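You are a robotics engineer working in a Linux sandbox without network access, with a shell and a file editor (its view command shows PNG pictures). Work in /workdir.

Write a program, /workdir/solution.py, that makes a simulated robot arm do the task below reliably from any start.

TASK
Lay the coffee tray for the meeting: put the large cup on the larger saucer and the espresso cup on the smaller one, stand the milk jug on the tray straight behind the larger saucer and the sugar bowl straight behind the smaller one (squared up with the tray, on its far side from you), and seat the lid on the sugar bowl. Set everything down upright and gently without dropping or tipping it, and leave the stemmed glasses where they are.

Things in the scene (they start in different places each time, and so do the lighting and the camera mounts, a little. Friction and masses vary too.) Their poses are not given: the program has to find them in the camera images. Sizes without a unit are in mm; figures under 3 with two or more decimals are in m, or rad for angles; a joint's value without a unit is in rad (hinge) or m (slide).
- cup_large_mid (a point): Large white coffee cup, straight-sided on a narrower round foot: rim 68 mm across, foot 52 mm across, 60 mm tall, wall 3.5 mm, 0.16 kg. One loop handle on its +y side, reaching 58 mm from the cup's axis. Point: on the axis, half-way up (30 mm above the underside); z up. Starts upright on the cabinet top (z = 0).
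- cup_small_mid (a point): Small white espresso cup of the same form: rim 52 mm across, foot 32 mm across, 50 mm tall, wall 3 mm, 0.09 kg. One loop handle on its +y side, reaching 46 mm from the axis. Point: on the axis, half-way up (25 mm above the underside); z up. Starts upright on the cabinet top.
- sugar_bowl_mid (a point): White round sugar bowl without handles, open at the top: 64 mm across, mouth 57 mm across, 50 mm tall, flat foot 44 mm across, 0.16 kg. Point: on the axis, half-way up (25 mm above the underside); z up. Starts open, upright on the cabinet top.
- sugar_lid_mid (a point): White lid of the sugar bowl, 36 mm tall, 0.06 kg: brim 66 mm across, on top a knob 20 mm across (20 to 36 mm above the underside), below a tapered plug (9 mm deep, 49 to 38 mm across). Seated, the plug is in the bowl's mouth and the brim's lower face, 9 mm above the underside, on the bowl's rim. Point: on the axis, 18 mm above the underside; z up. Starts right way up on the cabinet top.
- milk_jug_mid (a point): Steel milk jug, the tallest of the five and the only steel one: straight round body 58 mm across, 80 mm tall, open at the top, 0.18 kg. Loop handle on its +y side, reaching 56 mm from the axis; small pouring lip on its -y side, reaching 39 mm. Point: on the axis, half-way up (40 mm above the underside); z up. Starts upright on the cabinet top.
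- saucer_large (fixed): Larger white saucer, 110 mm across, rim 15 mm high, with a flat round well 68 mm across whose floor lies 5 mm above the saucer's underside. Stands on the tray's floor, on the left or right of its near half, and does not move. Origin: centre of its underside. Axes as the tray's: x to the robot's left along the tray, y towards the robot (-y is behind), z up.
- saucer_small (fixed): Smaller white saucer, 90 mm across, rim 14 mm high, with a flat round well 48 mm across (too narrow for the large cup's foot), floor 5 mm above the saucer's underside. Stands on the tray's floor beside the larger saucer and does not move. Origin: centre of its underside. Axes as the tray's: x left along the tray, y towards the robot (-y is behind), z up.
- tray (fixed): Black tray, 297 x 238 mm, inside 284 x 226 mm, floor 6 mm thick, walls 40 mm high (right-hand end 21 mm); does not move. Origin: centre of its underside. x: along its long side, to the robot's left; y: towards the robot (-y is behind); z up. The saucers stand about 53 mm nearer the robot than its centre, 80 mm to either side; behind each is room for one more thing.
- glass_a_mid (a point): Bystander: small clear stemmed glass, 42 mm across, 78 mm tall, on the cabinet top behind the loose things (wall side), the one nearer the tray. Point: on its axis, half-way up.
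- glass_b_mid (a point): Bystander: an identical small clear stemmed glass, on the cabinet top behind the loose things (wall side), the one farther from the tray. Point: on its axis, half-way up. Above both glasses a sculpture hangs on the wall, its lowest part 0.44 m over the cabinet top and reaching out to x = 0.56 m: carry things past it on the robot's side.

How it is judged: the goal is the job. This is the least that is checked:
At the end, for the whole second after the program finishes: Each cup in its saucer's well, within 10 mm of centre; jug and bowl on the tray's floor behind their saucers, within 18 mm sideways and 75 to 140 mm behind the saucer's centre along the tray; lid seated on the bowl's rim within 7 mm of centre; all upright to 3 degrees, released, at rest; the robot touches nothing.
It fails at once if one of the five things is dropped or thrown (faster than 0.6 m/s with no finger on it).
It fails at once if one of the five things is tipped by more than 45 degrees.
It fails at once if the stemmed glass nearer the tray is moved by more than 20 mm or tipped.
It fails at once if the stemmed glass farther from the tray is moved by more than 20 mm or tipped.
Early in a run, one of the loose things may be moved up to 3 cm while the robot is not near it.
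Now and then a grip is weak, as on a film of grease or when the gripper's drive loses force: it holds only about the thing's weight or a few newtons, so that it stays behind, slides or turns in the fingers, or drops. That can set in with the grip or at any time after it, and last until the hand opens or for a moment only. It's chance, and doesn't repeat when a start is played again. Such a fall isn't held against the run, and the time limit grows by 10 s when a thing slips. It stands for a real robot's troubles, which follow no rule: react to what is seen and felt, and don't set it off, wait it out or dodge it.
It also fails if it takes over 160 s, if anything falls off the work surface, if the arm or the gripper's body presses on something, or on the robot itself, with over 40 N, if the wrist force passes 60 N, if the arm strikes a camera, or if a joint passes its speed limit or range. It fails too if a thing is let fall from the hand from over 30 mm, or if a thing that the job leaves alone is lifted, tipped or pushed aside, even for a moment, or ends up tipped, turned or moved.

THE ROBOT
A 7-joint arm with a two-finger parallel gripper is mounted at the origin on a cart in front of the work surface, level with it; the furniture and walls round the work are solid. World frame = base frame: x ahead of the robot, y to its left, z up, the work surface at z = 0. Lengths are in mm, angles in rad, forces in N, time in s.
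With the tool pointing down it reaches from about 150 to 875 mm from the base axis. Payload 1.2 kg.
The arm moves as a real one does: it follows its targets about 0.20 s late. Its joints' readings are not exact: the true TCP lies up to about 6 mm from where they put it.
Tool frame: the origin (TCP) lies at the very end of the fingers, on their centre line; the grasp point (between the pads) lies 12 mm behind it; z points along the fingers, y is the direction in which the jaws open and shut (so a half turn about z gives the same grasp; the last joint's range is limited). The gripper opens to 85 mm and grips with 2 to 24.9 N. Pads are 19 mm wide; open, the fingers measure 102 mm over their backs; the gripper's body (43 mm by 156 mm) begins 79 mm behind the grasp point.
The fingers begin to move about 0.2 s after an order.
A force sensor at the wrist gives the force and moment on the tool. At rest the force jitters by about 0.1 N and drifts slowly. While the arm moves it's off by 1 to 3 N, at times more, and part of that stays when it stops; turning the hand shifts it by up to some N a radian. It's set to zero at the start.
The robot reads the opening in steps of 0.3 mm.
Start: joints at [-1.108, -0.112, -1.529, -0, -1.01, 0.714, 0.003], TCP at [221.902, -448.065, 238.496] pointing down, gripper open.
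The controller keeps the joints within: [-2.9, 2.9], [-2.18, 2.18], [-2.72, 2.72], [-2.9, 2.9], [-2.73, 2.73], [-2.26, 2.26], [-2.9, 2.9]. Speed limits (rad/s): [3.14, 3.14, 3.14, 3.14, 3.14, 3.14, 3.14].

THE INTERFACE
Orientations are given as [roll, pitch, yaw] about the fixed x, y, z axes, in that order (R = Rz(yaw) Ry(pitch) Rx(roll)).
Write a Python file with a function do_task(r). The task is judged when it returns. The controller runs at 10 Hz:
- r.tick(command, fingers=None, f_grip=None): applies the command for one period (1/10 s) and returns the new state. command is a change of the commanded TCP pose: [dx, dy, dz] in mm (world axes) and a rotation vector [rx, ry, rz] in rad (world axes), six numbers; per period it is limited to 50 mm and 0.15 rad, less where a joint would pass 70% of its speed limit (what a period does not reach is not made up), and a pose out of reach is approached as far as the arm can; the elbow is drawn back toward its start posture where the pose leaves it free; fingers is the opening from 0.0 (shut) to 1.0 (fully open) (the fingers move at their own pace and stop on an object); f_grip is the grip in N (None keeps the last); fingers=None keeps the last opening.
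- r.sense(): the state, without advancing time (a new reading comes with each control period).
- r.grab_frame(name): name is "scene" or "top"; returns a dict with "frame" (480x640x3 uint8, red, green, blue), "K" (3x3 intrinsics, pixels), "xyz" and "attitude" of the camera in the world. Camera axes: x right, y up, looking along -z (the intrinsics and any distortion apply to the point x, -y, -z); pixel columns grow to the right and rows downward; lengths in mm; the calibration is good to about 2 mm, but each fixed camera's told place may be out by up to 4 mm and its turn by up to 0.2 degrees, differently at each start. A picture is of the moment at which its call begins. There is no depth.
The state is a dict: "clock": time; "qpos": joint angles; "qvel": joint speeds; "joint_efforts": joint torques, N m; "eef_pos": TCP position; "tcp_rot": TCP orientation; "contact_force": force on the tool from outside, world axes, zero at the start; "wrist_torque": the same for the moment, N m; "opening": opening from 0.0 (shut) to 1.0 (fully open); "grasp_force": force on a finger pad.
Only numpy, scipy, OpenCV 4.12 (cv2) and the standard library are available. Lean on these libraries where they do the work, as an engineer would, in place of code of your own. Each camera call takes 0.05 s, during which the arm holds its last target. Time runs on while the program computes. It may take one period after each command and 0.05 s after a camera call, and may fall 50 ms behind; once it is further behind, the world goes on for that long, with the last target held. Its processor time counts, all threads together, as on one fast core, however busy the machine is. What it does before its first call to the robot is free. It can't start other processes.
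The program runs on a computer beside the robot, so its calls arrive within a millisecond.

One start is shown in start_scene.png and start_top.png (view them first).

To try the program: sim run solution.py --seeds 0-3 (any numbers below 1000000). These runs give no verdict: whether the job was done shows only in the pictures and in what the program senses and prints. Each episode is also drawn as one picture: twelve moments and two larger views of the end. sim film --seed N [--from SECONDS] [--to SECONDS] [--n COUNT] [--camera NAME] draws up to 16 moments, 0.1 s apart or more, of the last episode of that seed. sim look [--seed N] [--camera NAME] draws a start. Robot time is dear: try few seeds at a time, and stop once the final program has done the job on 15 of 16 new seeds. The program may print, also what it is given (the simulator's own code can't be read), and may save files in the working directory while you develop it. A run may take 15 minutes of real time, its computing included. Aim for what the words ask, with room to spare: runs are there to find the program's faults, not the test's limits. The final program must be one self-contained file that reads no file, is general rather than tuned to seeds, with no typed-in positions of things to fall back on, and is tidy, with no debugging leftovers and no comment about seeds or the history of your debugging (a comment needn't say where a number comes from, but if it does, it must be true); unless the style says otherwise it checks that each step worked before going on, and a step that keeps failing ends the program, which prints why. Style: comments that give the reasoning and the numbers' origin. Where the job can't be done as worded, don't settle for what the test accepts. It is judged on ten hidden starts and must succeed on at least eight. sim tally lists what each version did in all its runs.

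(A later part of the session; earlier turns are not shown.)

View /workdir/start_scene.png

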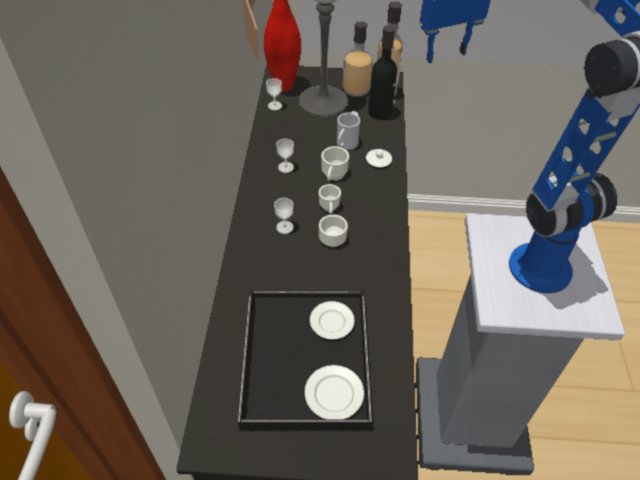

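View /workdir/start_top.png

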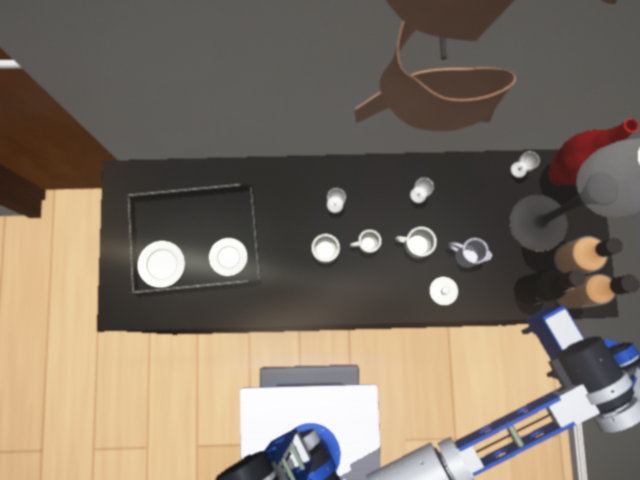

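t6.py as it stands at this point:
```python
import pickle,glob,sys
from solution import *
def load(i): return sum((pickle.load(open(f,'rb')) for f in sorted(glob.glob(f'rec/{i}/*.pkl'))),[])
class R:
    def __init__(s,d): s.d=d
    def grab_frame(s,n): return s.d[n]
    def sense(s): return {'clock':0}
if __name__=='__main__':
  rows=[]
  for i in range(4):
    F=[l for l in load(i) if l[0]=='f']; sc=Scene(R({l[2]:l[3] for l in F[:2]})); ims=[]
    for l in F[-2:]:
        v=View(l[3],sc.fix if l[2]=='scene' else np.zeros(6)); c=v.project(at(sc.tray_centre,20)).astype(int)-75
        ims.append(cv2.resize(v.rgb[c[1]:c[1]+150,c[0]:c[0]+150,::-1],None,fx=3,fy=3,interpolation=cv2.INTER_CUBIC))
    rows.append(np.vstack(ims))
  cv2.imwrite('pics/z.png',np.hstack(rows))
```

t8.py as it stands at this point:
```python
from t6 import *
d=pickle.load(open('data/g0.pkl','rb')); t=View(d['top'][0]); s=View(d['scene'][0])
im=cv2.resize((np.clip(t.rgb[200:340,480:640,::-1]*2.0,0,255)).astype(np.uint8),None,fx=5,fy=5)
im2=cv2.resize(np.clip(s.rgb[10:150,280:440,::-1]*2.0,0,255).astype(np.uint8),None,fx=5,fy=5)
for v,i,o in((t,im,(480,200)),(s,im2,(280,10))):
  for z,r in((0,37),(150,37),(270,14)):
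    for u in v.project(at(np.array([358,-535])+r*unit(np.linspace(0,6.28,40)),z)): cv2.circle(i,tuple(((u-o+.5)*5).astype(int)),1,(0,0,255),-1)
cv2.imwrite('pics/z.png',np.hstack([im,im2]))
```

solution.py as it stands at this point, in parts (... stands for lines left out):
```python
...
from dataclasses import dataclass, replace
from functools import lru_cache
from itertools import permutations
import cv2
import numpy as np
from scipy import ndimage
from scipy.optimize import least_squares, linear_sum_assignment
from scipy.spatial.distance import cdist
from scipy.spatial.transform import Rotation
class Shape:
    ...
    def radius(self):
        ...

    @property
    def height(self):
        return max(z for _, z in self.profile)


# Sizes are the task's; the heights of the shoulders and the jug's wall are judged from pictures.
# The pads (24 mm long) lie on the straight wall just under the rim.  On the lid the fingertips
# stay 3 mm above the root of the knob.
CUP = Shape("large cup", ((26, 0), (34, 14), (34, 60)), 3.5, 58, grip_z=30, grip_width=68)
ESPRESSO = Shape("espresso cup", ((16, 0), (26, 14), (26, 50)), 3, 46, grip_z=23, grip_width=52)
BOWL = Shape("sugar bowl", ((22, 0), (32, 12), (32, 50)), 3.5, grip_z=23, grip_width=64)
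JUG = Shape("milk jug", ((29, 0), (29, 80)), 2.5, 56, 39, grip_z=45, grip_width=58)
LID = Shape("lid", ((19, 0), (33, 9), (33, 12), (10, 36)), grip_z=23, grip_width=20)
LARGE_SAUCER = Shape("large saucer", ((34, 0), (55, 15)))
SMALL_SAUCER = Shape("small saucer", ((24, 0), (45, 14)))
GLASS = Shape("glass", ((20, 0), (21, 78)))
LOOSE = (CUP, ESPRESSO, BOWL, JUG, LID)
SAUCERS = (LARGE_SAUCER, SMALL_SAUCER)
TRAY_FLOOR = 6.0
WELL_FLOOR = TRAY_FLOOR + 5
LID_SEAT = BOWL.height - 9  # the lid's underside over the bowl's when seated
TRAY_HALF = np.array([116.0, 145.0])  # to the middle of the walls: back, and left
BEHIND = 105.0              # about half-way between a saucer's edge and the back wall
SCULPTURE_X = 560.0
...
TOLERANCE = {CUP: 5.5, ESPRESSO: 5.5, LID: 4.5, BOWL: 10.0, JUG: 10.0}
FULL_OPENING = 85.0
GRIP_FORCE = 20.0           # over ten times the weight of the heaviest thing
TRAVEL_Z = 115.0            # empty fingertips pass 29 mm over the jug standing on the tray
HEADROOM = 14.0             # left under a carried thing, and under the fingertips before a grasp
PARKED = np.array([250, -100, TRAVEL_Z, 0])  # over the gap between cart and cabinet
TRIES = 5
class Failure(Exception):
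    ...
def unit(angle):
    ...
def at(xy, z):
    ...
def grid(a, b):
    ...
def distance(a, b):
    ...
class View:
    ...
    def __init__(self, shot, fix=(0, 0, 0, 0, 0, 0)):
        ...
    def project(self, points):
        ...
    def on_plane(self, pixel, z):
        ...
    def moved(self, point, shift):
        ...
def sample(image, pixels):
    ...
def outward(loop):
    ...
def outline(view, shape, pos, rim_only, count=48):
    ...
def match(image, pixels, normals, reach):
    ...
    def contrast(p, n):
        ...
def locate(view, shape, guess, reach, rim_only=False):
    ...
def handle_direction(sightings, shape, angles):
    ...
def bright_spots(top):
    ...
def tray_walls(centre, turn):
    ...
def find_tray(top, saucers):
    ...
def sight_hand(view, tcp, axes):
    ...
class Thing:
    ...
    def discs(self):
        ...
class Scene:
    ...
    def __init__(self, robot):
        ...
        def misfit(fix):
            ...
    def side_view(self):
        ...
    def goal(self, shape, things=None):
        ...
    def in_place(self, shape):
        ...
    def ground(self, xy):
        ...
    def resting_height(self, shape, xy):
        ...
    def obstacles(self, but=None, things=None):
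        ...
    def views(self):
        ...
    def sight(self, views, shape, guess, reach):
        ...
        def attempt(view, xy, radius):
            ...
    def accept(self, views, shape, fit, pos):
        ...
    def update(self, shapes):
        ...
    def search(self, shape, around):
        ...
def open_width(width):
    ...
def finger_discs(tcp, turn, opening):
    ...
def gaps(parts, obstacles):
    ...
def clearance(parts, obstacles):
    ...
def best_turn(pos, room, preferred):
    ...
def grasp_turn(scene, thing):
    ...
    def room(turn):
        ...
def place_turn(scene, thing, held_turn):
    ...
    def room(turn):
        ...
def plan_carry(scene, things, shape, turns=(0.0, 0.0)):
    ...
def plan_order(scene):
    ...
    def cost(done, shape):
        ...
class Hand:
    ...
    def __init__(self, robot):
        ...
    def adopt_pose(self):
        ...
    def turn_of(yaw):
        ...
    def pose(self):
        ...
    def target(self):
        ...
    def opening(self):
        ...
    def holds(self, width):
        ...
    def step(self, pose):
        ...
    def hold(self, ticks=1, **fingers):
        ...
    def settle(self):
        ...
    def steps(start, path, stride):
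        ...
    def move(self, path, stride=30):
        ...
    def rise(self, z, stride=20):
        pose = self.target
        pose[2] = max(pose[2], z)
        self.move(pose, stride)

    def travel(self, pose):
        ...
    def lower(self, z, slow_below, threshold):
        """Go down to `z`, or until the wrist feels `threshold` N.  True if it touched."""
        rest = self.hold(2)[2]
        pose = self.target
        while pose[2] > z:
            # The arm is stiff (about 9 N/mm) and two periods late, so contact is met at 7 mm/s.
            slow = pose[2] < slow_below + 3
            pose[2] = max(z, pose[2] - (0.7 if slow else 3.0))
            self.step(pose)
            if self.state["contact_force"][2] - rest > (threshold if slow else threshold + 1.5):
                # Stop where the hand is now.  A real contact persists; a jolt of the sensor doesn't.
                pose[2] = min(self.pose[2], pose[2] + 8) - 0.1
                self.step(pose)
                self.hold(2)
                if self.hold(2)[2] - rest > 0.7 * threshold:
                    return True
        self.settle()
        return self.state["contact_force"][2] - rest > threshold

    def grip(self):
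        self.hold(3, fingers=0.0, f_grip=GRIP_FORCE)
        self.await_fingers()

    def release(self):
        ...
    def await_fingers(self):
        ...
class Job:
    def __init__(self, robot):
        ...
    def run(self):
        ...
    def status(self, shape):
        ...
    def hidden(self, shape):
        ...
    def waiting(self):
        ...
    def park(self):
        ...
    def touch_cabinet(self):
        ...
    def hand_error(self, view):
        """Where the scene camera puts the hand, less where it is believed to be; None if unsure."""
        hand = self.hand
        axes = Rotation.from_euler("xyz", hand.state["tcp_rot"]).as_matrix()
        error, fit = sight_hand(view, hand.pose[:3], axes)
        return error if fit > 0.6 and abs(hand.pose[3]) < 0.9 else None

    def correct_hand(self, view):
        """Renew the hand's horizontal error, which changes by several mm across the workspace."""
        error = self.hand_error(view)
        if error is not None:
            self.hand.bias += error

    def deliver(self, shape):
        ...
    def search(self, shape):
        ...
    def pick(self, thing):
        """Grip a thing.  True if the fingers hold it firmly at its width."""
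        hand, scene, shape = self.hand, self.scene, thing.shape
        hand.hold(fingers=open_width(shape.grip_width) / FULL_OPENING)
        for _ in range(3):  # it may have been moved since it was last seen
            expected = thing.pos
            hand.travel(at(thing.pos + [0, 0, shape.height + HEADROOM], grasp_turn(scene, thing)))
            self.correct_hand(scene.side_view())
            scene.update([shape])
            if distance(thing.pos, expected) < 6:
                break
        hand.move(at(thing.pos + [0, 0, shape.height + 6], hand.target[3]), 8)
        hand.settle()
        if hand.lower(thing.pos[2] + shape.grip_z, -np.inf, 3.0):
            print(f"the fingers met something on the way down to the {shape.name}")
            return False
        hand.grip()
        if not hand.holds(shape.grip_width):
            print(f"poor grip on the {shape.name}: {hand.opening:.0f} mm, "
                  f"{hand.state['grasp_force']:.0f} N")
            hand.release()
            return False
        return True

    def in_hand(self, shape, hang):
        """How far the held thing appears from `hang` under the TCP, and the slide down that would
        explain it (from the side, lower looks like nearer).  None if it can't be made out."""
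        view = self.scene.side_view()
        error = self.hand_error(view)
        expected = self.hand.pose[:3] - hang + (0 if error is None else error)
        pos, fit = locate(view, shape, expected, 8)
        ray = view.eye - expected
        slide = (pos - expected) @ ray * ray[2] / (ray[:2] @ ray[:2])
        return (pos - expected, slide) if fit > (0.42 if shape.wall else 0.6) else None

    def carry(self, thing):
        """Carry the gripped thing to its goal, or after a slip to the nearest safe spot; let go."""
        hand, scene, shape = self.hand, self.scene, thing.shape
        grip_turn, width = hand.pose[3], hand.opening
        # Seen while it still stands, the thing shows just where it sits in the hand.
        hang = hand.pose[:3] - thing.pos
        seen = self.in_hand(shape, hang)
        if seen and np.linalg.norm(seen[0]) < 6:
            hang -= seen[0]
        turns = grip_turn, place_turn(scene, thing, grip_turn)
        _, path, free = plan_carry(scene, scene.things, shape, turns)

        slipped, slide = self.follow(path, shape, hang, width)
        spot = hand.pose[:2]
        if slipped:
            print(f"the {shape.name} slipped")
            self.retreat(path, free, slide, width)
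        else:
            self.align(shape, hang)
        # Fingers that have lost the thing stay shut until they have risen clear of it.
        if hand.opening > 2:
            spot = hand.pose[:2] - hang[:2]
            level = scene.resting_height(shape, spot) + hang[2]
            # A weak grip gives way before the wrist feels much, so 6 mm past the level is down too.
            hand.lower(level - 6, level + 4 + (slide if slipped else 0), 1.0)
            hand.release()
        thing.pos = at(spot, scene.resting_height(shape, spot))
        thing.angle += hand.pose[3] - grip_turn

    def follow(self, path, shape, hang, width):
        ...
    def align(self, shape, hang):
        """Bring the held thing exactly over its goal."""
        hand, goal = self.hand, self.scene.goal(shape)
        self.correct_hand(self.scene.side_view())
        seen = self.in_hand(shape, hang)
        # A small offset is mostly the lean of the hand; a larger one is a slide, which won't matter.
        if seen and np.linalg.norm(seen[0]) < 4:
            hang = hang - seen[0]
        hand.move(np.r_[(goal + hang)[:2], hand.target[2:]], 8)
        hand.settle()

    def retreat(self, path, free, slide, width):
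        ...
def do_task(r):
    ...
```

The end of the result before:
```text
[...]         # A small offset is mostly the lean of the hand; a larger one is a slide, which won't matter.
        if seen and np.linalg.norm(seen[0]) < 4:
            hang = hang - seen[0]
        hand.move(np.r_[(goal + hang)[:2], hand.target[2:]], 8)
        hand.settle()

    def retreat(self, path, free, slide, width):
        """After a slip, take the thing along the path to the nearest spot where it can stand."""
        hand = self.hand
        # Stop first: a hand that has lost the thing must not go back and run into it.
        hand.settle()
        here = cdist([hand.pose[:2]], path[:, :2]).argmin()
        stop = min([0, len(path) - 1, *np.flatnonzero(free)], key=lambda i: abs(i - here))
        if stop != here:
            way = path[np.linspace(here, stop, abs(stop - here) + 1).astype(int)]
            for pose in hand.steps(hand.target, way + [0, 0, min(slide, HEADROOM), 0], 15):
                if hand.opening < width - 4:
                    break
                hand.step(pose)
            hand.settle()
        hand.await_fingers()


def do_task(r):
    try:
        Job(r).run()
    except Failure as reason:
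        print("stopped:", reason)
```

```bash
cd /workdir; python3 - <<'E'
s=open('solution.py').read()
def rep(a,b):
    global s
    assert s.count(a)==1,(s.count(a),a)
    s=s.replace(a,b)
rep('''        pose = self.target
        while pose[2] > z:
''','''        pose, opening = self.target, self.opening
        while pose[2] > z and self.opening > opening / 2 - 1:  # also stop if the load has fallen out
''')
rep('''            hand.lower(level - 6, level + 4 + (slide if slipped else 0), 1.0)
            hand.release()
''','''            hand.lower(level - 6, level + 4 + (slide if slipped else 0), 1.0)
        if hand.opening > 2:
            hand.release()
''')
rep('''# The pads (24 mm long) lie on the straight wall just under the rim.  On the lid the fingertips
# stay 3 mm above the root of the knob.''','''# The pads take the straight wall just under the rim.  On the lid the fingertips stay 3 mm above
# the root of the knob.''')
rep('''    def correct_hand(self, view):''','''    def correct_hand(self):''')
rep('''        error = self.hand_error(view)
        if error is not None:
            self.hand.bias''','''        error = self.hand_error(self.scene.side_view())
        if error is not None:
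            self.hand.bias''')
rep('self.correct_hand(scene.side_view())','self.correct_hand()')
rep('self.correct_hand(self.scene.side_view())','self.correct_hand()')
open('solution.py','w').write(s)
E
rm -rf rec/*; sim run solution.py --seeds 100-103
```

```text
seed 100: ran (98.87 s, 1.32 s of it while the program computed)
  peaks (forces smoothed over 0.04 s; joint_speed as a share of its limit): {'wrist_N': 6.76, 'joint_speed': 0.32}
  printed:
    order: milk jug, sugar bowl, espresso cup, large cup, lid
    the tray is laid: large cup 0.8 mm from its goal, espresso cup 0.2 mm from its goal, sugar bowl 0.6 mm from its goal, milk jug 1.3 mm from its goal, lid 1.3 mm from its goal
seed 101: ran (98.44 s, 1.39 s of it while the program computed)
  peaks (forces smoothed over 0.04 s; joint_speed as a share of its limit): {'wrist_N': 5.6, 'joint_speed': 0.38}
  printed:
    order: espresso cup, milk jug, sugar bowl, lid, large cup
    the tray is laid: large cup 3.5 mm from its goal, espresso cup 2.0 mm from its goal, sugar bowl 0.5 mm from its goal, milk jug 1.6 mm from its goal, lid 1.0 mm from its goal
seed 102: ran (110.37 s, 1.47 s of it while the program computed)
  peaks (forces smoothed over 0.04 s; joint_speed as a share of its limit): {'wrist_N': 6.66, 'joint_speed': 0.4}
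  printed:
    order: large cup, espresso cup, sugar bowl, lid, milk jug
    the large cup slipped
    large cup 220.8 mm from its goal
    the tray is laid: large cup 1.8 mm from its goal, espresso cup 2.1 mm from its goal, sugar bowl 2.2 mm from its goal, milk jug 0.4 mm from its goal, lid 1.4 mm from its goal
seed 103: ran (97.37 s, 1.27 s of it while the program computed)
  peaks (forces smoothed over 0.04 s; joint_speed as a share of its limit): {'wrist_N': 6.88, 'joint_speed': 0.39}
  printed:
    order: milk jug, sugar bowl, large cup, lid, espresso cup
    the tray is laid: large cup 2.3 mm from its goal, espresso cup 1.2 mm from its goal, sugar bowl 1.3 mm from its goal, milk jug 1.2 mm from its goal, lid 1.5 mm from its goal
seed 100 drawn, picture: /workdir/pics/film_27_100.png
seed 101 drawn, picture: /workdir/pics/film_27_101.png
seed 102 drawn, picture: /workdir/pics/film_27_102.png
seed 103 drawn, picture: /workdir/pics/film_27_103.png
4 run
```

```bash
cd /workdir; cat > ends.py <<'E'
import sys,glob,cv2,numpy as np
ims=[]
for s in sys.argv[1:]:
    im=cv2.imread(sorted(glob.glob(f'pics/film_*_{s}.png'))[-1])
    a=np.vstack([cv2.resize(im[800:980,110:460],None,fx=1.4,fy=1.4),cv2.resize(im[910:1110,760:1005],(490,400))]); cv2.putText(a,s,(5,20),0,.7,(0,255,255),2); ims.append(a)
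cv2.imwrite('pics/z.png',np.vstack([np.hstack(ims[k:k+4]) for k in range(0,len(ims),4)]))
E
sim run solution.py --seeds 104-107; python3 ends.py 100 101 102 103 104 105 106 107
```

View /workdir/pics/z.png

```text
seed 104: ran (115.12 s, 1.17 s of it while the program computed)
  peaks (forces smoothed over 0.04 s; joint_speed as a share of its limit): {'wrist_N': 4.87, 'joint_speed': 0.69}
  printed:
    order: sugar bowl, milk jug, espresso cup, large cup, lid
    the milk jug slipped
    milk jug 523.7 mm from its goal
    the tray is laid: large cup 2.3 mm from its goal, espresso cup 1.2 mm from its goal, sugar bowl 1.3 mm from its goal, milk jug 2.8 mm from its goal, lid 2.3 mm from its goal
seed 105: ran (112.22 s, 1.23 s of it while the program computed)
  peaks (forces smoothed over 0.04 s; joint_speed as a share of its limit): {'wrist_N': 7.08, 'joint_speed': 0.33}
  printed:
    order: sugar bowl, large cup, lid, milk jug, espresso cup
    the espresso cup slipped
    espresso cup 740.7 mm from its goal
    the tray is laid: large cup 2.0 mm from its goal, espresso cup 2.1 mm from its goal, sugar bowl 1.2 mm from its goal, milk jug 1.5 mm from its goal, lid 1.9 mm from its goal
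seed 106: ran (97.92 s, 1.23 s of it while the program computed)
  peaks (forces smoothed over 0.04 s; joint_speed as a share of its limit): {'wrist_N': 6.85, 'joint_speed': 0.33}
  printed:
    order: espresso cup, sugar bowl, lid, milk jug, large cup
    the tray is laid: large cup 0.6 mm from its goal, espresso cup 0.3 mm from its goal, sugar bowl 3.4 mm from its goal, milk jug 1.5 mm from its goal, lid 0.6 mm from its goal
seed 107: ran (99.48 s, 1.48 s of it while the program computed)
  peaks (forces smoothed over 0.04 s; joint_speed as a share of its limit): {'wrist_N': 6.7, 'joint_speed': 0.39}
  printed:
    order: sugar bowl, milk jug, espresso cup, lid, large cup
    the tray is laid: large cup 2.4 mm from its goal, espresso cup 1.5 mm from its goal, sugar bowl 0.8 mm from its goal, milk jug 1.3 mm from its goal, lid 1.8 mm from its goal
seed 104 drawn, picture: /workdir/pics/film_31_104.png
seed 105 drawn, picture: /workdir/pics/film_31_105.png
seed 106 drawn, picture: /workdir/pics/film_31_106.png
seed 107 drawn, picture: /workdir/pics/film_31_107.png
4 run
```

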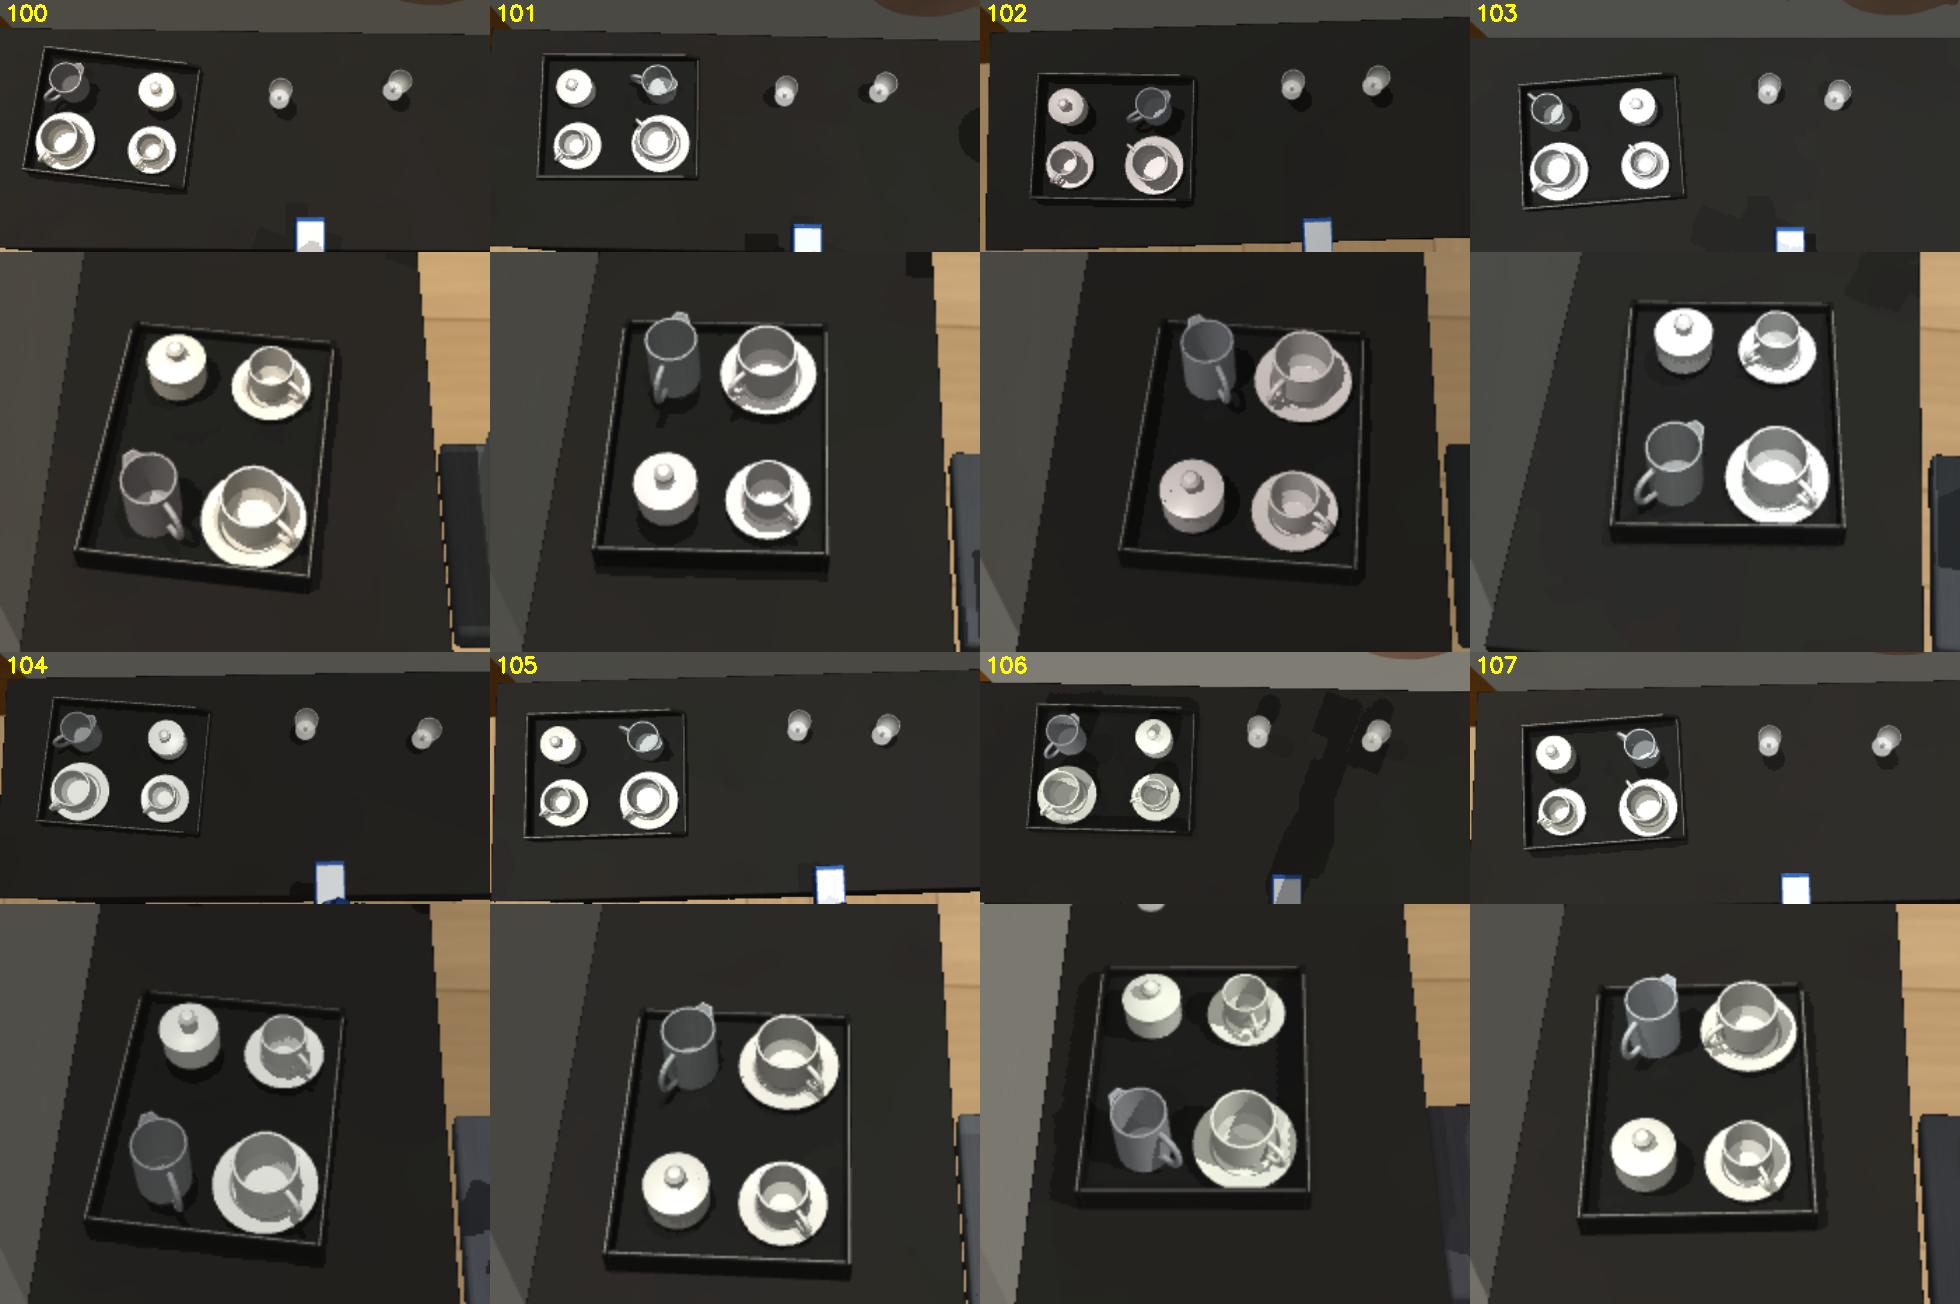

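```bash
cd /workdir; cp pics/film_31_104.png pics/keep104.png; sim film --seed 104 --from 28 --to 44 --n 16; cat solution.py wrap.txt > dev.py; sim run dev.py --seeds 104; cat > t10.py <<'E'
from t6 import *
np.set_printoptions(precision=2,suppress=True,linewidth=200)
T=[l for l in load(0) if l[0]=='t']; v=np.array([np.abs(l[1]['qvel']).max() for l in T])
for i in sorted(np.argsort(-v)[:12]): print(round(T[i][1]['clock'],1),T[i][1]['eef_pos'].round(),T[i][1]['qvel'],T[i][2])
P=T[0][1]['eef_pos']+np.cumsum([l[2][:3] for l in T],0)
for i in range(30,len(T)):
    if v[i]<.01 and v[i-1]<.01 and i%5==0: print(round(T[i][1]['clock']),(T[i][1]['eef_pos']-P[i]).round(1),end='; ')
E
python3 t10.py
```

```text
picture: /workdir/pics/part_4_104.png
seed 104: ran (104.48 s, 1.28 s of it while the program computed)
  peaks (forces smoothed over 0.04 s; joint_speed as a share of its limit): {'wrist_N': 4.85, 'joint_speed': 0.74}
  printed:
    order: sugar bowl, milk jug, espresso cup, large cup, lid
    the tray is laid: large cup 2.3 mm from its goal, espresso cup 1.1 mm from its goal, sugar bowl 1.2 mm from its goal, milk jug 2.0 mm from its goal, lid 2.3 mm from its goal
    END 103.0667 rec 0
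seed 104 drawn, picture: /workdir/pics/film_32_104.png
1 run
1.9 [ 270. -288.  199.] [ 0.6  -0.36 -0.37 -0.   -0.13 -0.14  0.87] [ 7.68 26.25 -6.73  0.    0.   -0.03]
2.0 [ 277. -261.  193.] [ 0.65 -0.32 -0.34 -0.01 -0.11 -0.13  0.91] [ 7.68 26.25 -6.73  0.    0.   -0.03]
2.1 [ 285. -235.  186.] [ 0.69 -0.28 -0.31 -0.   -0.09 -0.12  0.94] [ 7.68 26.25 -6.73  0.    0.   -0.03]
2.2 [ 293. -209.  179.] [ 0.72 -0.23 -0.28 -0.   -0.07 -0.11  0.98] [ 7.68 26.25 -6.73 -0.    0.   -0.03]
2.3 [ 301. -183.  172.] [ 0.75 -0.18 -0.24 -0.   -0.05 -0.1   1.01] [ 7.68 26.25 -6.73  0.    0.   -0.03]
2.4 [ 308. -157.  166.] [ 0.78 -0.13 -0.21 -0.   -0.02 -0.1   1.03] [ 7.68 26.25 -6.73 -0.    0.   -0.03]
2.5 [ 316. -131.  159.] [ 0.79 -0.06 -0.17 -0.    0.   -0.09  1.05] [ 7.68 26.25 -6.73  0.    0.   -0.03]
2.6 [ 323. -105.  152.] [ 0.8  -0.   -0.14  0.    0.03 -0.08  1.05] [ 7.68 26.25 -6.73  0.   -0.   -0.03]
2.7 [331. -78. 146.] [ 0.8   0.05 -0.09 -0.    0.07 -0.08  1.05] [ 7.68 26.25 -6.73  0.    0.   -0.03]
2.8 [339. -52. 140.] [ 0.79  0.12 -0.06 -0.    0.1  -0.07  1.01] [ 6.72 22.97 -5.89  0.   -0.   -0.02]
83.6 [291. -27. 115.] [-0.85 -0.32 -0.16  0.   -0.17 -0.01 -0.45] [-11.07 -21.44   0.     0.     0.    -0.04]
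83.7 [279. -50. 115.] [-0.84 -0.23 -0.12  0.   -0.13 -0.01 -0.44] [ -7.91 -15.31   0.     0.     0.    -0.03]
4 [-0.  -1.7  2.6]; 7 [-0.2 -1.9  3.7]; 8 [-0.2 -1.9  0.3]; 11 [-0.2 -1.9  2.3]; 16 [-0.1 -1.8  2.4]; 17 [-0.3 -1.9  2.3]; 22 [ 0.6 -1.7  2.2]; 24 [ 0.1 -1.9  2.7]; 28 [-0.1 -1.7  2.5]; 29 [-0.1 -1.9  2.4]; 31 [-0.1 -1.9  2.4]; 32 [-0.2 -1.9  2.3]; 38 [-0.  -2.2  2.3]; 40 [-0.1 -1.8  2.7]; 41 [-0.7 -2.1 -0.1]; 49 [-0.2 -1.9  2.4]; 51 [-0.1 -1.9  2.4]; 58 [-0.1 -1.9  3.7]; 59 [ 0.  -1.8  2.7]; 67 [-0.2 -1.9  2.4]; 69 [-0.1 -2.   2.4]; 79 [-0.2 -1.8  3.7]; 80 [-0.  -1.7  2.7]; 88 [ 0.  -1.6  2.5]; 90 [-0.1 -1.9  2.4]; 90 [-0. -2.  0.]; 96 [-0.3 -2.   2.3]; 98 [-0.1 -1.8  2.7]; 98 [ 0.2 -1.8  2.7]; 99 [-0.9 -2.1  1.1]; 103 [-0.2 -1.9  2.3];
```

```bash
cd /workdir; cat > t10.py <<'E'
from t6 import *
np.set_printoptions(precision=2,suppress=True,linewidth=220)
T=[l for l in load(0) if l[0]=='t']
t=np.array([l[1]['clock'] for l in T]); q=np.array([l[1]['qpos'] for l in T]); v=np.array([l[1]['qvel'] for l in T])
fd=np.gradient(q,t,axis=0); r=np.abs(v-fd).max(1)
for i in sorted(np.argsort(-r)[:14]): s=T[i][1]; print(round(t[i],1),s['eef_pos'].round(),v[i],fd[i],s['contact_force'],round(s['opening']*85,1),T[i][2])
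print()
for l in T:
    s=l[1]
    if 3.5<s['clock']<9.5: print(round(s['clock'],1),s['eef_pos'].round(1),s['qvel'],s['contact_force'],s['wrist_torque'],round(s['opening']*85,1))
E
python3 t10.py
```

View /workdir/pics/part_4_104.png

```text
9.1 [357.  21. 114.] [-0.19 -0.19 -0.07 -0.   -0.1  -0.12 -0.2 ] [-0.19 -0.19 -0.07 -0.   -0.1  -0.01 -0.19] [ 0.03 -0.35  0.34] 0.5 [-11.5  -13.15   0.     0.     0.     0.  ]
9.7 [272. -78. 115.] [-0.59 -0.27 -0.13 -0.12 -0.16 -0.01 -0.48] [-0.61 -0.27 -0.14 -0.03 -0.15 -0.02 -0.56] [-0.1  -0.85  0.23] 0.5 [-6.9  -7.89  0.    0.    0.    0.  ]
12.5 [468. -48. 108.] [-0.    0.07  0.   -0.    0.06  0.05  0.01] [ 0.    0.07 -0.01 -0.    0.06 -0.04  0.01] [-0.43 -0.49  0.23] 84.9 [  0.     0.   -10.62   0.     0.     0.  ]
12.6 [472. -49. 103.] [ 0.    0.07 -0.09 -0.    0.08 -0.24  0.  ] [-0.    0.07 -0.08 -0.    0.08 -0.11  0.  ] [-0.35 -0.51  0.21] 84.9 [  0.     0.   -12.75   0.     0.     0.  ]
16.4 [473. -48.  21.] [ 0.    0.    0.01 -0.02 -0.1  -0.05  0.03] [-0.  0. -0. -0. -0.  0.  0.] [-1.34 -0.35  0.56] 64.5 [0. 0. 0. 0. 0. 0.]
25.7 [571. 172. 115.] [-0.12 -0.12 -0.11  0.   -0.04 -0.18  0.  ] [-0.12 -0.12 -0.11 -0.   -0.04 -0.06  0.01] [-0.21  0.79  0.37] 84.1 [ -4.93 -15.64   0.    -0.    -0.    -0.02]
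32.0 [ 461. -175.   43.] [ 0.01 -0.   -0.   -0.01 -0.   -0.    0.09] [ 0.    0.   -0.   -0.    0.    0.   -0.01] [-0.26 -0.12 -0.03] 56.7 [0.   0.   0.58 0.   0.   0.  ]
33.5 [ 464. -168.   59.] [ 0.12 -0.06 -0.07 -0.02 -0.02 -0.1   0.1 ] [ 0.13 -0.06 -0.06  0.   -0.02 -0.01  0.1 ] [-0.32 -1.68 -2.09] 56.7 [-0.76 15.64  0.    0.    0.    0.01]
44.3 [275. -74. 116.] [-0.57 -0.26 -0.13 -0.17 -0.14 -0.01 -0.32] [-0.64 -0.26 -0.13 -0.03 -0.14 -0.01 -0.41] [ 0.04 -1.01 -0.11] 82.7 [-6.59 -8.49  0.   -0.    0.   -0.01]
46.8 [ 462. -269.  103.] [ 0.    0.07 -0.07  0.    0.08 -0.19  0.  ] [ 0.    0.07 -0.07 -0.    0.07 -0.11 -0.  ] [-0.29  0.12  0.75] 78.1 [  0.     0.   -12.75   0.     0.     0.  ]
54.3 [452.  20.  35.] [ 0.36 -0.01 -0.   -0.   -0.03 -0.04  0.12] [ 0.35 -0.01  0.03 -0.   -0.02  0.04  0.12] [ 0.09 -0.65 -1.35] 49.9 [ 0.56 20.8  12.65  0.    0.    0.03]
62.6 [271. -77. 115.] [-0.52 -0.22 -0.11 -0.15 -0.12 -0.01 -0.09] [-0.58 -0.22 -0.11 -0.02 -0.12 -0.01 -0.19] [-0.24 -0.95  0.36] 75.9 [-5.74 -7.62  0.    0.    0.   -0.02]
86.1 [ 361. -295.  108.] [ 0.    0.06  0.   -0.    0.06  0.05 -0.01] [-0.    0.06 -0.01  0.    0.06 -0.04 -0.01] [-0.25 -0.72 -0.09] 46.1 [  0.     0.   -10.16   0.     0.     0.  ]
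86.2 [ 363. -297.  104.] [ 0.    0.07 -0.09  0.    0.08 -0.24  0.  ] [ 0.    0.07 -0.08 -0.    0.08 -0.12 -0.  ] [ 0.05 -0.81  0.36] 46.1 [  0.     0.   -14.22   0.     0.     0.  ]

3.6 [360.4  24.6  92.5] [ 0.    0.1  -0.22 -0.    0.13 -0.18  0.01] [-0.07 -0.76 -0.22] [ 0. -0. -0.] 0.5
3.7 [360.1  24.6  77.5] [-0.    0.11 -0.22 -0.    0.14 -0.19  0.  ] [ 0.33 -0.12  0.03] [0.01 0.   0.  ] 0.5
3.8 [359.8  24.5  63.7] [ 0.    0.1  -0.18  0.    0.12 -0.15  0.  ] [-0.01 -0.21 -0.2 ] [-0.01  0.01 -0.01] 0.5
3.9 [359.6  24.5  53.3] [ 0.    0.07 -0.12 -0.    0.09 -0.11  0.  ] [-0.21 -0.55 -0.09] [ 0.01 -0.   -0.02] 0.5
4.0 [359.7  24.5  47.1] [ 0.    0.04 -0.06 -0.    0.05 -0.06  0.  ] [-0.01 -0.67 -0.52] [0.   0.01 0.  ] 0.5
4.1 [360.   24.5  44.2] [ 0.    0.02 -0.02 -0.    0.02 -0.03  0.  ] [-0.44 -0.32 -0.14] [ 0.02  0.   -0.  ] 0.5
4.2 [360.3  24.5  43.2] [ 0.    0.01 -0.01 -0.    0.01 -0.01 -0.  ] [-0.5  -0.57  0.05] [ 0.02  0.   -0.01] 0.5
4.3 [360.4  24.5  42.8] [-0.  0. -0.  0.  0. -0.  0.] [-0.31 -0.56  0.11] [-0.   -0.   -0.02] 0.5
4.4 [360.4  24.5  42.6] [-0.  0. -0.  0. -0. -0.  0.] [-0.23 -0.56  0.07] [-0. -0.  0.] 0.5
4.5 [360.4  24.3  42.4] [-0.02  0.   -0.01 -0.    0.01 -0.01 -0.  ] [-0.22 -0.64  0.1 ] [ 0.   -0.   -0.01] 0.5
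4.6 [360.3  24.1  41.7] [-0.03  0.   -0.03  0.03  0.01 -0.02 -0.04] [-0.18 -0.6   0.1 ] [ 0.01  0.   -0.  ] 0.5
4.7 [360.3  24.1  40.1] [-0.02  0.01 -0.04  0.02  0.03 -0.04 -0.02] [-0.52 -0.48  0.04] [ 0.    0.02 -0.02] 0.5
4.8 [360.5  24.3  37.1] [-0.    0.04 -0.06  0.01  0.05 -0.05 -0.  ] [-0.18 -0.67  0.7 ] [ 0.    0.01 -0.01] 0.5
4.9 [360.4  24.5  32.1] [-0.    0.06 -0.07  0.    0.07 -0.07  0.  ] [-0.58 -0.52  0.18] [-0.01 -0.01  0.  ] 0.5
5.0 [360.3  24.6  26.1] [ 0.    0.07 -0.08  0.    0.07 -0.07  0.01] [-0.32 -0.66 -0.05] [-0.01  0.   -0.03] 0.5
5.1 [360.1  24.9  20.4] [ 0.01  0.06 -0.06  0.    0.06 -0.06  0.01] [-0.19 -0.69 -0.03] [-0.01  0.   -0.01] 0.5
5.2 [360.1  25.3  16.2] [ 0.01  0.04 -0.04  0.    0.04 -0.04  0.01] [-0.32 -0.32 -0.25] [-0.01  0.01 -0.  ] 0.5
5.3 [360.1  25.6  13.6] [ 0.01  0.02 -0.02 -0.    0.02 -0.02  0.  ] [-0.5  -0.79 -0.13] [-0.    0.   -0.01] 0.5
5.4 [360.2  25.9  12.5] [ 0.01  0.01 -0.01  0.    0.01 -0.01  0.  ] [-0.14 -0.65 -0.  ] [-0.    0.01 -0.02] 0.5
5.5 [360.3  26.   12.1] [ 0.  0. -0. -0.  0. -0.  0.] [-0.16 -0.57  0.15] [ 0.   -0.01 -0.  ] 0.5
5.6 [360.3  26.1  11.9] [ 0.  0. -0. -0.  0. -0.  0.] [-0.16 -0.57  0.07] [-0.01 -0.   -0.02] 0.5
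5.7 [360.3  26.2  11.8] [ 0.  0. -0.  0. -0. -0.  0.] [-0.19 -0.57  0.14] [-0.01 -0.01 -0.  ] 0.5
5.8 [360.3  26.2  11.8] [-0.  0. -0. -0.  0. -0. -0.] [-0.25 -0.46  0.16] [-0.01 -0.   -0.02] 0.5
5.9 [360.3  26.2  11.6] [-0.    0.01 -0.01  0.    0.01 -0.01  0.  ] [-0.11 -0.42  0.36] [-0.    0.02 -0.02] 0.5
6.0 [360.4  26.2  10.3] [-0.    0.02 -0.02  0.    0.02 -0.02 -0.  ] [-0.14 -0.36  0.09] [ 0.01  0.01 -0.  ] 0.5
6.1 [360.2  26.2   8.1] [ 0.    0.03 -0.03  0.    0.02 -0.02 -0.  ] [-0.15 -0.63 -0.13] [-0.    0.01 -0.01] 0.5
6.2 [360.1  26.2   6.3] [-0.    0.02 -0.02 -0.    0.02 -0.02  0.  ] [-0.29 -0.49 -0.09] [0.01 0.   0.  ] 0.5
6.3 [360.1  26.2   5.2] [ 0.    0.01 -0.01  0.    0.01 -0.01 -0.  ] [-0.18 -0.68 -0.02] [-0.    0.01 -0.01] 0.5
6.4 [360.2  26.2   4.3] [-0.    0.01 -0.01 -0.    0.01 -0.01 -0.  ] [-0.12 -0.58  0.08] [-0.01 -0.01 -0.01] 0.5
6.5 [360.2  26.2   3.6] [ 0.    0.01 -0.01 -0.    0.01 -0.01  0.  ] [-0.42 -0.48  0.11] [-0.   -0.   -0.01] 0.5
6.6 [360.2  26.2   2.9] [ 0.    0.01 -0.01 -0.    0.01 -0.01 -0.  ] [-0.29 -0.68  0.29] [-0.    0.01 -0.01] 0.5
6.7 [360.2  26.2   2.2] [-0.    0.01 -0.01 -0.    0.01 -0.01 -0.  ] [-0.23 -0.43  0.09] [-0.01  0.   -0.01] 0.5
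6.8 [360.2  26.2   1.4] [ 0.    0.01 -0.01  0.    0.01 -0.01 -0.  ] [-0.31 -0.59  0.15] [0.   0.01 0.01] 0.5
6.9 [360.2  26.2   0.7] [ 0.    0.01 -0.01 -0.    0.01 -0.01  0.  ] [-0.29 -0.44  0.05] [-0. -0. -0.] 0.5
7.0 [360.2  26.2   0. ] [-0.    0.01 -0.01  0.    0.01 -0.01  0.  ] [-0.41 -0.59  0.07] [ 0.    0.   -0.01] 0.5
7.1 [360.2  26.2  -0.7] [ 0.    0.01 -0.01 -0.    0.01 -0.01  0.  ] [-0.48 -0.72  0.17] [-0.    0.01 -0.01] 0.5
7.2 [360.2  26.2  -1.4] [-0.    0.01 -0.01  0.    0.01 -0.01 -0.  ] [-0.38 -0.64 -0.08] [-0.01  0.   -0.01] 0.5
7.3 [360.2  26.2  -2. ] [-0.    0.01  0.    0.    0.01  0.01 -0.  ] [-0.52 -0.63  2.59] [ 0.01 -0.   -0.02] 0.5
7.4 [360.2  26.2  -2. ] [-0.    0.   -0.    0.    0.01  0.   -0.  ] [-1.07 -0.59  3.02] [-0.01  0.16  0.  ] 0.5
7.5 [360.2  26.2  -2.1] [ 0.  0. -0.  0.  0. -0. -0.] [-1.32 -0.75  3.75] [-0.    0.21 -0.  ] 0.5
7.6 [360.2  26.2  -2.1] [ 0. -0. -0.  0.  0. -0. -0.] [-1.22 -0.61  4.15] [-0.01  0.22 -0.02] 0.5
7.7 [360.2  26.2  -2.1] [ 0. -0. -0. -0. -0.  0.  0.] [-1.33 -0.66  4.39] [-0.02  0.23 -0.03] 0.5
7.8 [360.2  26.2  -2.1] [ 0. -0.  0. -0. -0. -0. -0.] [-1.51 -0.61  4.63] [-0.01  0.26 -0.01] 0.5
7.9 [360.2  26.2  -2.1] [-0. -0. -0.  0.  0.  0.  0.] [-1.53 -0.62  4.63] [-0.01  0.25 -0.02] 0.5
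8.0 [360.2  26.2  -2.1] [ 0.   -0.01 -0.01  0.   -0.01 -0.01 -0.  ] [-1.2  -0.69  3.53] [-0.    0.18 -0.01] 0.5
8.1 [359.4  26.1  -0.8] [-0.   -0.07  0.04  0.   -0.1   0.13  0.  ] [-0.18 -0.8  -0.4 ] [-0.01 -0.04 -0.01] 0.5
8.2 [355.6  25.8   6.7] [-0.   -0.13  0.14 -0.   -0.11  0.1  -0.  ] [-0.55 -0.83 -0.19] [-0.    0.05 -0.01] 0.5
8.3 [358.6  26.   20.7] [-0.   -0.17  0.21 -0.   -0.17  0.15 -0.  ] [-0.5 -0.5 -0.2] [-0.01 -0.01 -0.02] 0.5
8.4 [360.3  26.2  38.1] [ 0.   -0.18  0.26 -0.   -0.2   0.23  0.  ] [-0.54 -0.48 -0.32] [-0.01 -0.   -0.02] 0.5
8.5 [360.8  26.2  56.9] [-0.   -0.17  0.27  0.   -0.19  0.25 -0.  ] [-0.4  -1.24 -0.32] [-0.    0.01 -0.01] 0.5
8.6 [360.7  26.2  74.9] [ 0.   -0.13  0.26  0.   -0.17  0.23 -0.  ] [-0.33 -1.12  0.53] [-0.01  0.01 -0.01] 0.5
8.7 [360.4  26.2  90. ] [ 0.   -0.09  0.2  -0.   -0.12  0.15  0.  ] [-0.54 -0.5   0.57] [-0.01  0.02 -0.01] 0.5
8.8 [360.5  26.2 101. ] [ 0.   -0.05  0.14 -0.   -0.08  0.11 -0.  ] [-0.56 -0.47  0.6 ] [-0.   -0.01 -0.02] 0.5
8.9 [360.3  26.2 107.6] [-0.   -0.04  0.06  0.   -0.05  0.06  0.  ] [-0.01 -0.51  0.21] [ 0.   -0.01 -0.01] 0.5
9.0 [359.1  25.7 110.5] [-0.07 -0.08 -0.01 -0.02 -0.08 -0.03 -0.08] [-0.3   0.53  0.08] [ 0.08 -0.   -0.  ] 0.5
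9.1 [357.5  21.  114. ] [-0.19 -0.19 -0.07 -0.   -0.1  -0.12 -0.2 ] [ 0.03 -0.35  0.34] [ 0.03  0.01 -0.  ] 0.5
9.2 [349.7  11.7 114.9] [-0.33 -0.3  -0.19 -0.   -0.16  0.   -0.33] [-0.09  0.03  0.5 ] [ 0.01 -0.02 -0.  ] 0.5
9.3 [337.5  -2.6 114.9] [-0.49 -0.41 -0.23 -0.   -0.2  -0.03 -0.5 ] [0.57 0.82 0.58] [ 0.01 -0.02 -0.02] 0.5
9.4 [322.3 -20.7 115.1] [-0.63 -0.46 -0.25 -0.   -0.24 -0.03 -0.64] [-0.23 -0.03  0.32] [ 0.03 -0.   -0.02] 0.5
```

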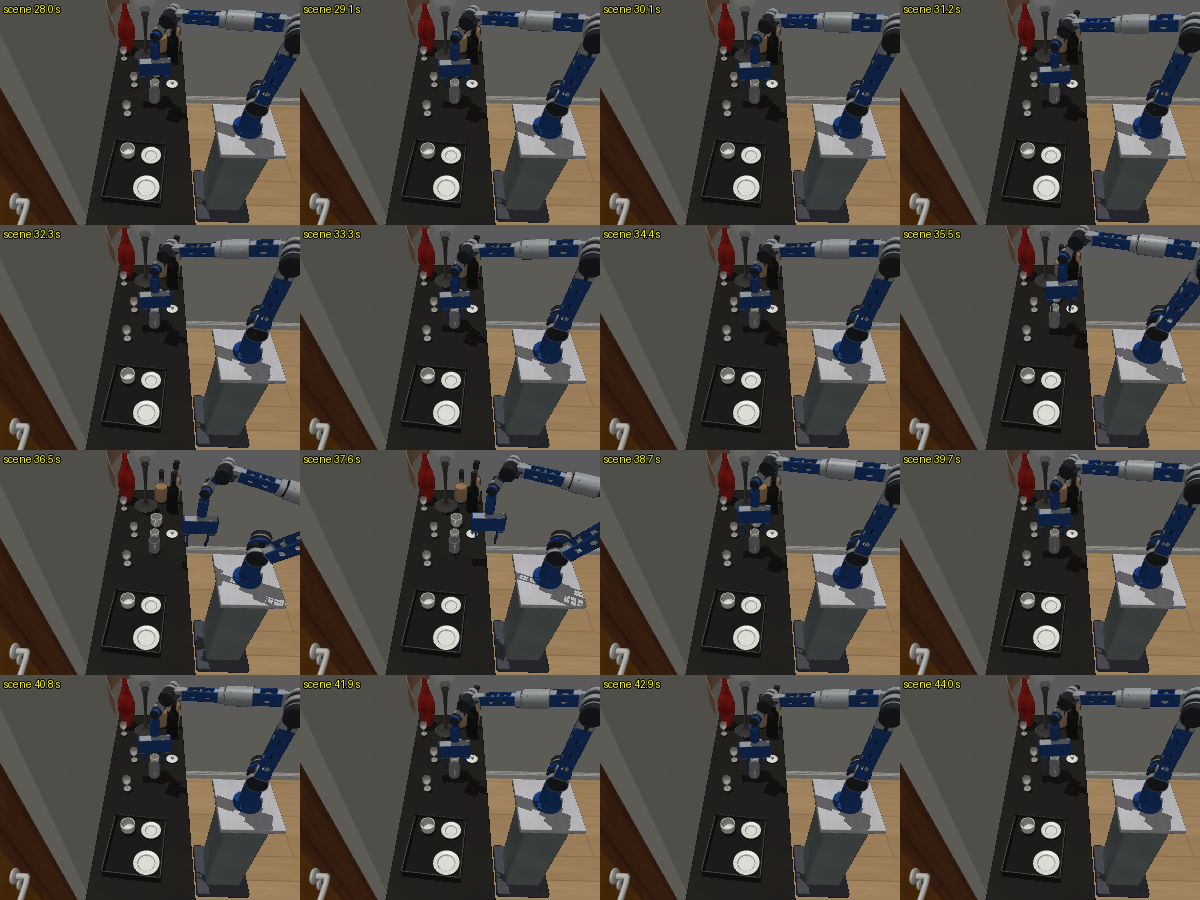

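```bash
cd /workdir; python3 - <<'E'
from t6 import *
np.set_printoptions(precision=2,suppress=True,linewidth=220)
for l in load(0):
    s=l[1]
    if l[0]=='t' and (15.6<s['clock']<16.9 or 31<s['clock']<32.3): print(round(s['clock'],1),s['qpos'][6].round(4),s['qvel'],s['contact_force'],round(s['opening']*85,1),round(s['grasp_force'],1))
s=open('solution.py').read()
a='''        self.hold(3, fingers=0.0, f_grip=GRIP_FORCE)
        self.await_fingers()
'''
assert a in s
s=s.replace(a,'''        """Close softly and then squeeze: a hard closing jolts the thing and the light wrist."""
        self.hold(3, fingers=0.0, f_grip=3.0)
        self.await_fingers()
        for force in np.linspace(3.0, GRIP_FORCE, 5)[1:]:
            self.hold(f_grip=force)
        self.hold(2)
''')
open('solution.py','w').write(s)
E
rm -rf rec/*; cat solution.py wrap.txt > dev.py; sim run dev.py --seeds 104; python3 - <<'E'
from t6 import *
np.set_printoptions(precision=2,suppress=True,linewidth=220)
for l in load(0):
    s=l[1]
    if l[0]=='t' and (15.4<s['clock']<17.9): print(round(s['clock'],1),s['qpos'][6].round(4),s['qvel'],s['contact_force'],round(s['opening']*85,1),round(s['grasp_force'],1),l[3])
E
```

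```text
15.6 1.4727 [-0.    0.03 -0.03  0.    0.03 -0.03  0.  ] [-0.19 -0.45  0.13] 84.9 0.0
15.7 1.4727 [-0.    0.03 -0.03  0.    0.02 -0.03  0.  ] [-0.4  -0.58  0.01] 84.9 0.0
15.8 1.4727 [-0.    0.01 -0.01  0.    0.01 -0.01  0.  ] [-0.26 -0.63  0.  ] 84.9 0.0
15.9 1.4727 [ 0.    0.   -0.   -0.    0.01 -0.01  0.  ] [-0.39 -0.55  0.22] 84.9 0.0
16.0 1.4727 [ 0.  0. -0. -0.  0. -0. -0.] [-0.36 -0.57  0.13] 84.9 0.0
16.1 1.4728 [-0.  0. -0. -0.  0. -0.  0.] [-0.3  -0.54  0.05] 84.9 0.0
16.2 1.4728 [ 0. -0. -0.  0.  0. -0.  0.] [-0.31 -0.52  0.08] 84.9 0.0
16.3 1.4728 [ 0.  0. -0. -0. -0. -0.  0.] [-0.31 -0.53  0.2 ] 77.0 0.0
16.4 1.473 [ 0.    0.    0.01 -0.02 -0.1  -0.05  0.03] [-1.34 -0.35  0.56] 64.5 0.3
16.5 1.473 [ 0.   -0.   -0.    0.   -0.   -0.01 -0.  ] [-0.64 -0.55  0.61] 63.2 19.8
16.6 1.473 [0. 0. 0. 0. 0. 0. 0.] [-0.62 -0.44  0.62] 63.2 19.9
16.8 1.473 [ 0. -0. -0. -0. -0.  0. -0.] [-0.6  -0.45  0.64] 63.2 19.9
31.0 1.1112 [ 0.    0.01 -0.01 -0.    0.01 -0.01 -0.  ] [-0.19 -0.68  0.08] 84.1 0.0
31.1 1.1112 [-0.  0. -0.  0.  0. -0.  0.] [-0.28 -0.41  0.02] 84.1 0.0
31.2 1.1112 [-0.  0. -0.  0.  0. -0.  0.] [-0.19 -0.49  0.02] 84.1 0.0
31.3 1.1112 [ 0.  0. -0.  0.  0. -0. -0.] [-0.2  -0.5   0.01] 84.1 0.0
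31.4 1.1112 [-0.  0. -0. -0.  0.  0.  0.] [-0.21 -0.46 -0.02] 84.1 0.0
31.5 1.1112 [-0.  0.  0.  0.  0. -0.  0.] [-0.23 -0.43  0.05] 75.9 0.0
31.6 1.1112 [-0.  0. -0.  0.  0.  0.  0.] [-0.28 -0.53  0.01] 63.5 0.0
31.7 1.1106 [ 0.    0.    0.   -0.   -0.01 -0.    0.  ] [-0.3  -0.45  0.38] 58.0 20.0
31.8 1.1106 [ 0.  0. -0. -0.  0.  0.  0.] [-0.46 -0.4   0.52] 58.0 20.0
32.0 1.1043 [ 0.01 -0.   -0.   -0.01 -0.   -0.    0.09] [-0.26 -0.12 -0.03] 56.7 20.0
32.1 1.1069 [-0.    0.   -0.   -0.    0.    0.01  0.02] [-0.31 -0.57 -0.15] 56.7 20.0
32.3 1.1089 [-0.    0.    0.    0.   -0.01 -0.01  0.01] [-0.23 -0.69 -0.14] 56.7 20.0
seed 104: ran (107.15 s, 1.25 s of it while the program computed)
  peaks (forces smoothed over 0.04 s; joint_speed as a share of its limit): {'wrist_N': 4.85, 'joint_speed': 0.34}
  printed:
    order: sugar bowl, milk jug, espresso cup, large cup, lid
    the tray is laid: large cup 2.3 mm from its goal, espresso cup 1.2 mm from its goal, sugar bowl 1.3 mm from its goal, milk jug 2.2 mm from its goal, lid 2.3 mm from its goal
    END 105.7417 rec 0
seed 104 drawn, picture: /workdir/pics/film_33_104.png
1 run
15.5 1.4728 [-0.    0.03 -0.03 -0.    0.03 -0.04  0.  ] [-0.12 -0.45 -0.01] 84.9 0.0 {}
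15.6 1.4728 [-0.    0.03 -0.03  0.    0.03 -0.03  0.  ] [-0.16 -0.49  0.29] 84.9 0.0 {}
15.7 1.4728 [-0.    0.03 -0.03  0.    0.02 -0.03  0.  ] [-0.2  -0.51  0.07] 84.9 0.0 {}
15.8 1.4728 [-0.    0.01 -0.01  0.    0.01 -0.01  0.  ] [-0.22 -0.69  0.  ] 84.9 0.0 {}
15.9 1.4729 [ 0.    0.   -0.   -0.    0.01 -0.01  0.  ] [-0.28 -0.61  0.25] 84.9 0.0 {}
16.0 1.4729 [ 0.  0. -0. -0.  0. -0. -0.] [-0.37 -0.48  0.04] 84.9 0.0 {}
16.1 1.4729 [-0.  0. -0. -0.  0.  0.  0.] [-0.42 -0.51  0.07] 84.9 0.0 {'fingers': 0.0, 'f_grip': 3.0}
16.2 1.4729 [ 0. -0.  0.  0.  0. -0.  0.] [-0.41 -0.59  0.1 ] 84.9 0.0 {'fingers': 0.0, 'f_grip': 3.0}
16.3 1.4729 [ 0.  0. -0. -0. -0.  0.  0.] [-0.39 -0.55  0.14] 77.0 0.0 {'fingers': 0.0, 'f_grip': 3.0}
16.4 1.4731 [ 0.    0.    0.01 -0.02 -0.09 -0.03  0.03] [-1.36 -0.53  0.61] 64.5 0.4 {}
16.5 1.4731 [ 0. -0. -0.  0. -0. -0. -0.] [-0.63 -0.44  0.48] 63.5 3.0 {}
16.6 1.4731 [ 0. -0. -0.  0.  0.  0.  0.] [-0.53 -0.53  0.5 ] 63.5 3.0 {}
16.7 1.4731 [ 0.  0.  0.  0.  0.  0. -0.] [-0.58 -0.49  0.6 ] 63.5 7.2 {'f_grip': np.float64(7.25)}
16.8 1.4731 [ 0.  0. -0. -0. -0. -0.  0.] [-0.55 -0.54  0.61] 63.2 11.4 {'f_grip': np.float64(11.5)}
16.9 1.4731 [ 0. -0.  0. -0. -0.  0.  0.] [-0.53 -0.52  0.59] 63.2 15.6 {'f_grip': np.float64(15.75)}
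17.0 1.4731 [ 0.  0. -0. -0.  0.  0.  0.] [-0.49 -0.48  0.73] 63.2 19.8 {'f_grip': np.float64(20.0)}
17.1 1.4731 [ 0. -0.  0. -0. -0.  0. -0.] [-0.56 -0.51  0.65] 63.2 19.8 {}
17.2 1.4731 [ 0. -0. -0. -0.  0.  0.  0.] [-0.5  -0.47  0.63] 63.2 19.8 {}
17.3 1.4731 [-0. -0. -0.  0. -0. -0.  0.] [-0.56 -0.48  0.66] 63.2 19.9 {}
17.5 1.4731 [-0.  0.  0.  0.  0. -0. -0.] [-0.5  -0.48  0.55] 63.2 19.9 {}
17.6 1.4731 [ 0.   -0.    0.   -0.   -0.01 -0.01  0.  ] [-0.13 -0.59  0.57] 63.2 19.8 {}
17.8 1.473 [-0.   -0.02  0.    0.   -0.02  0.11  0.  ] [-0.19 -0.54 -1.96] 63.2 19.8 {}
```

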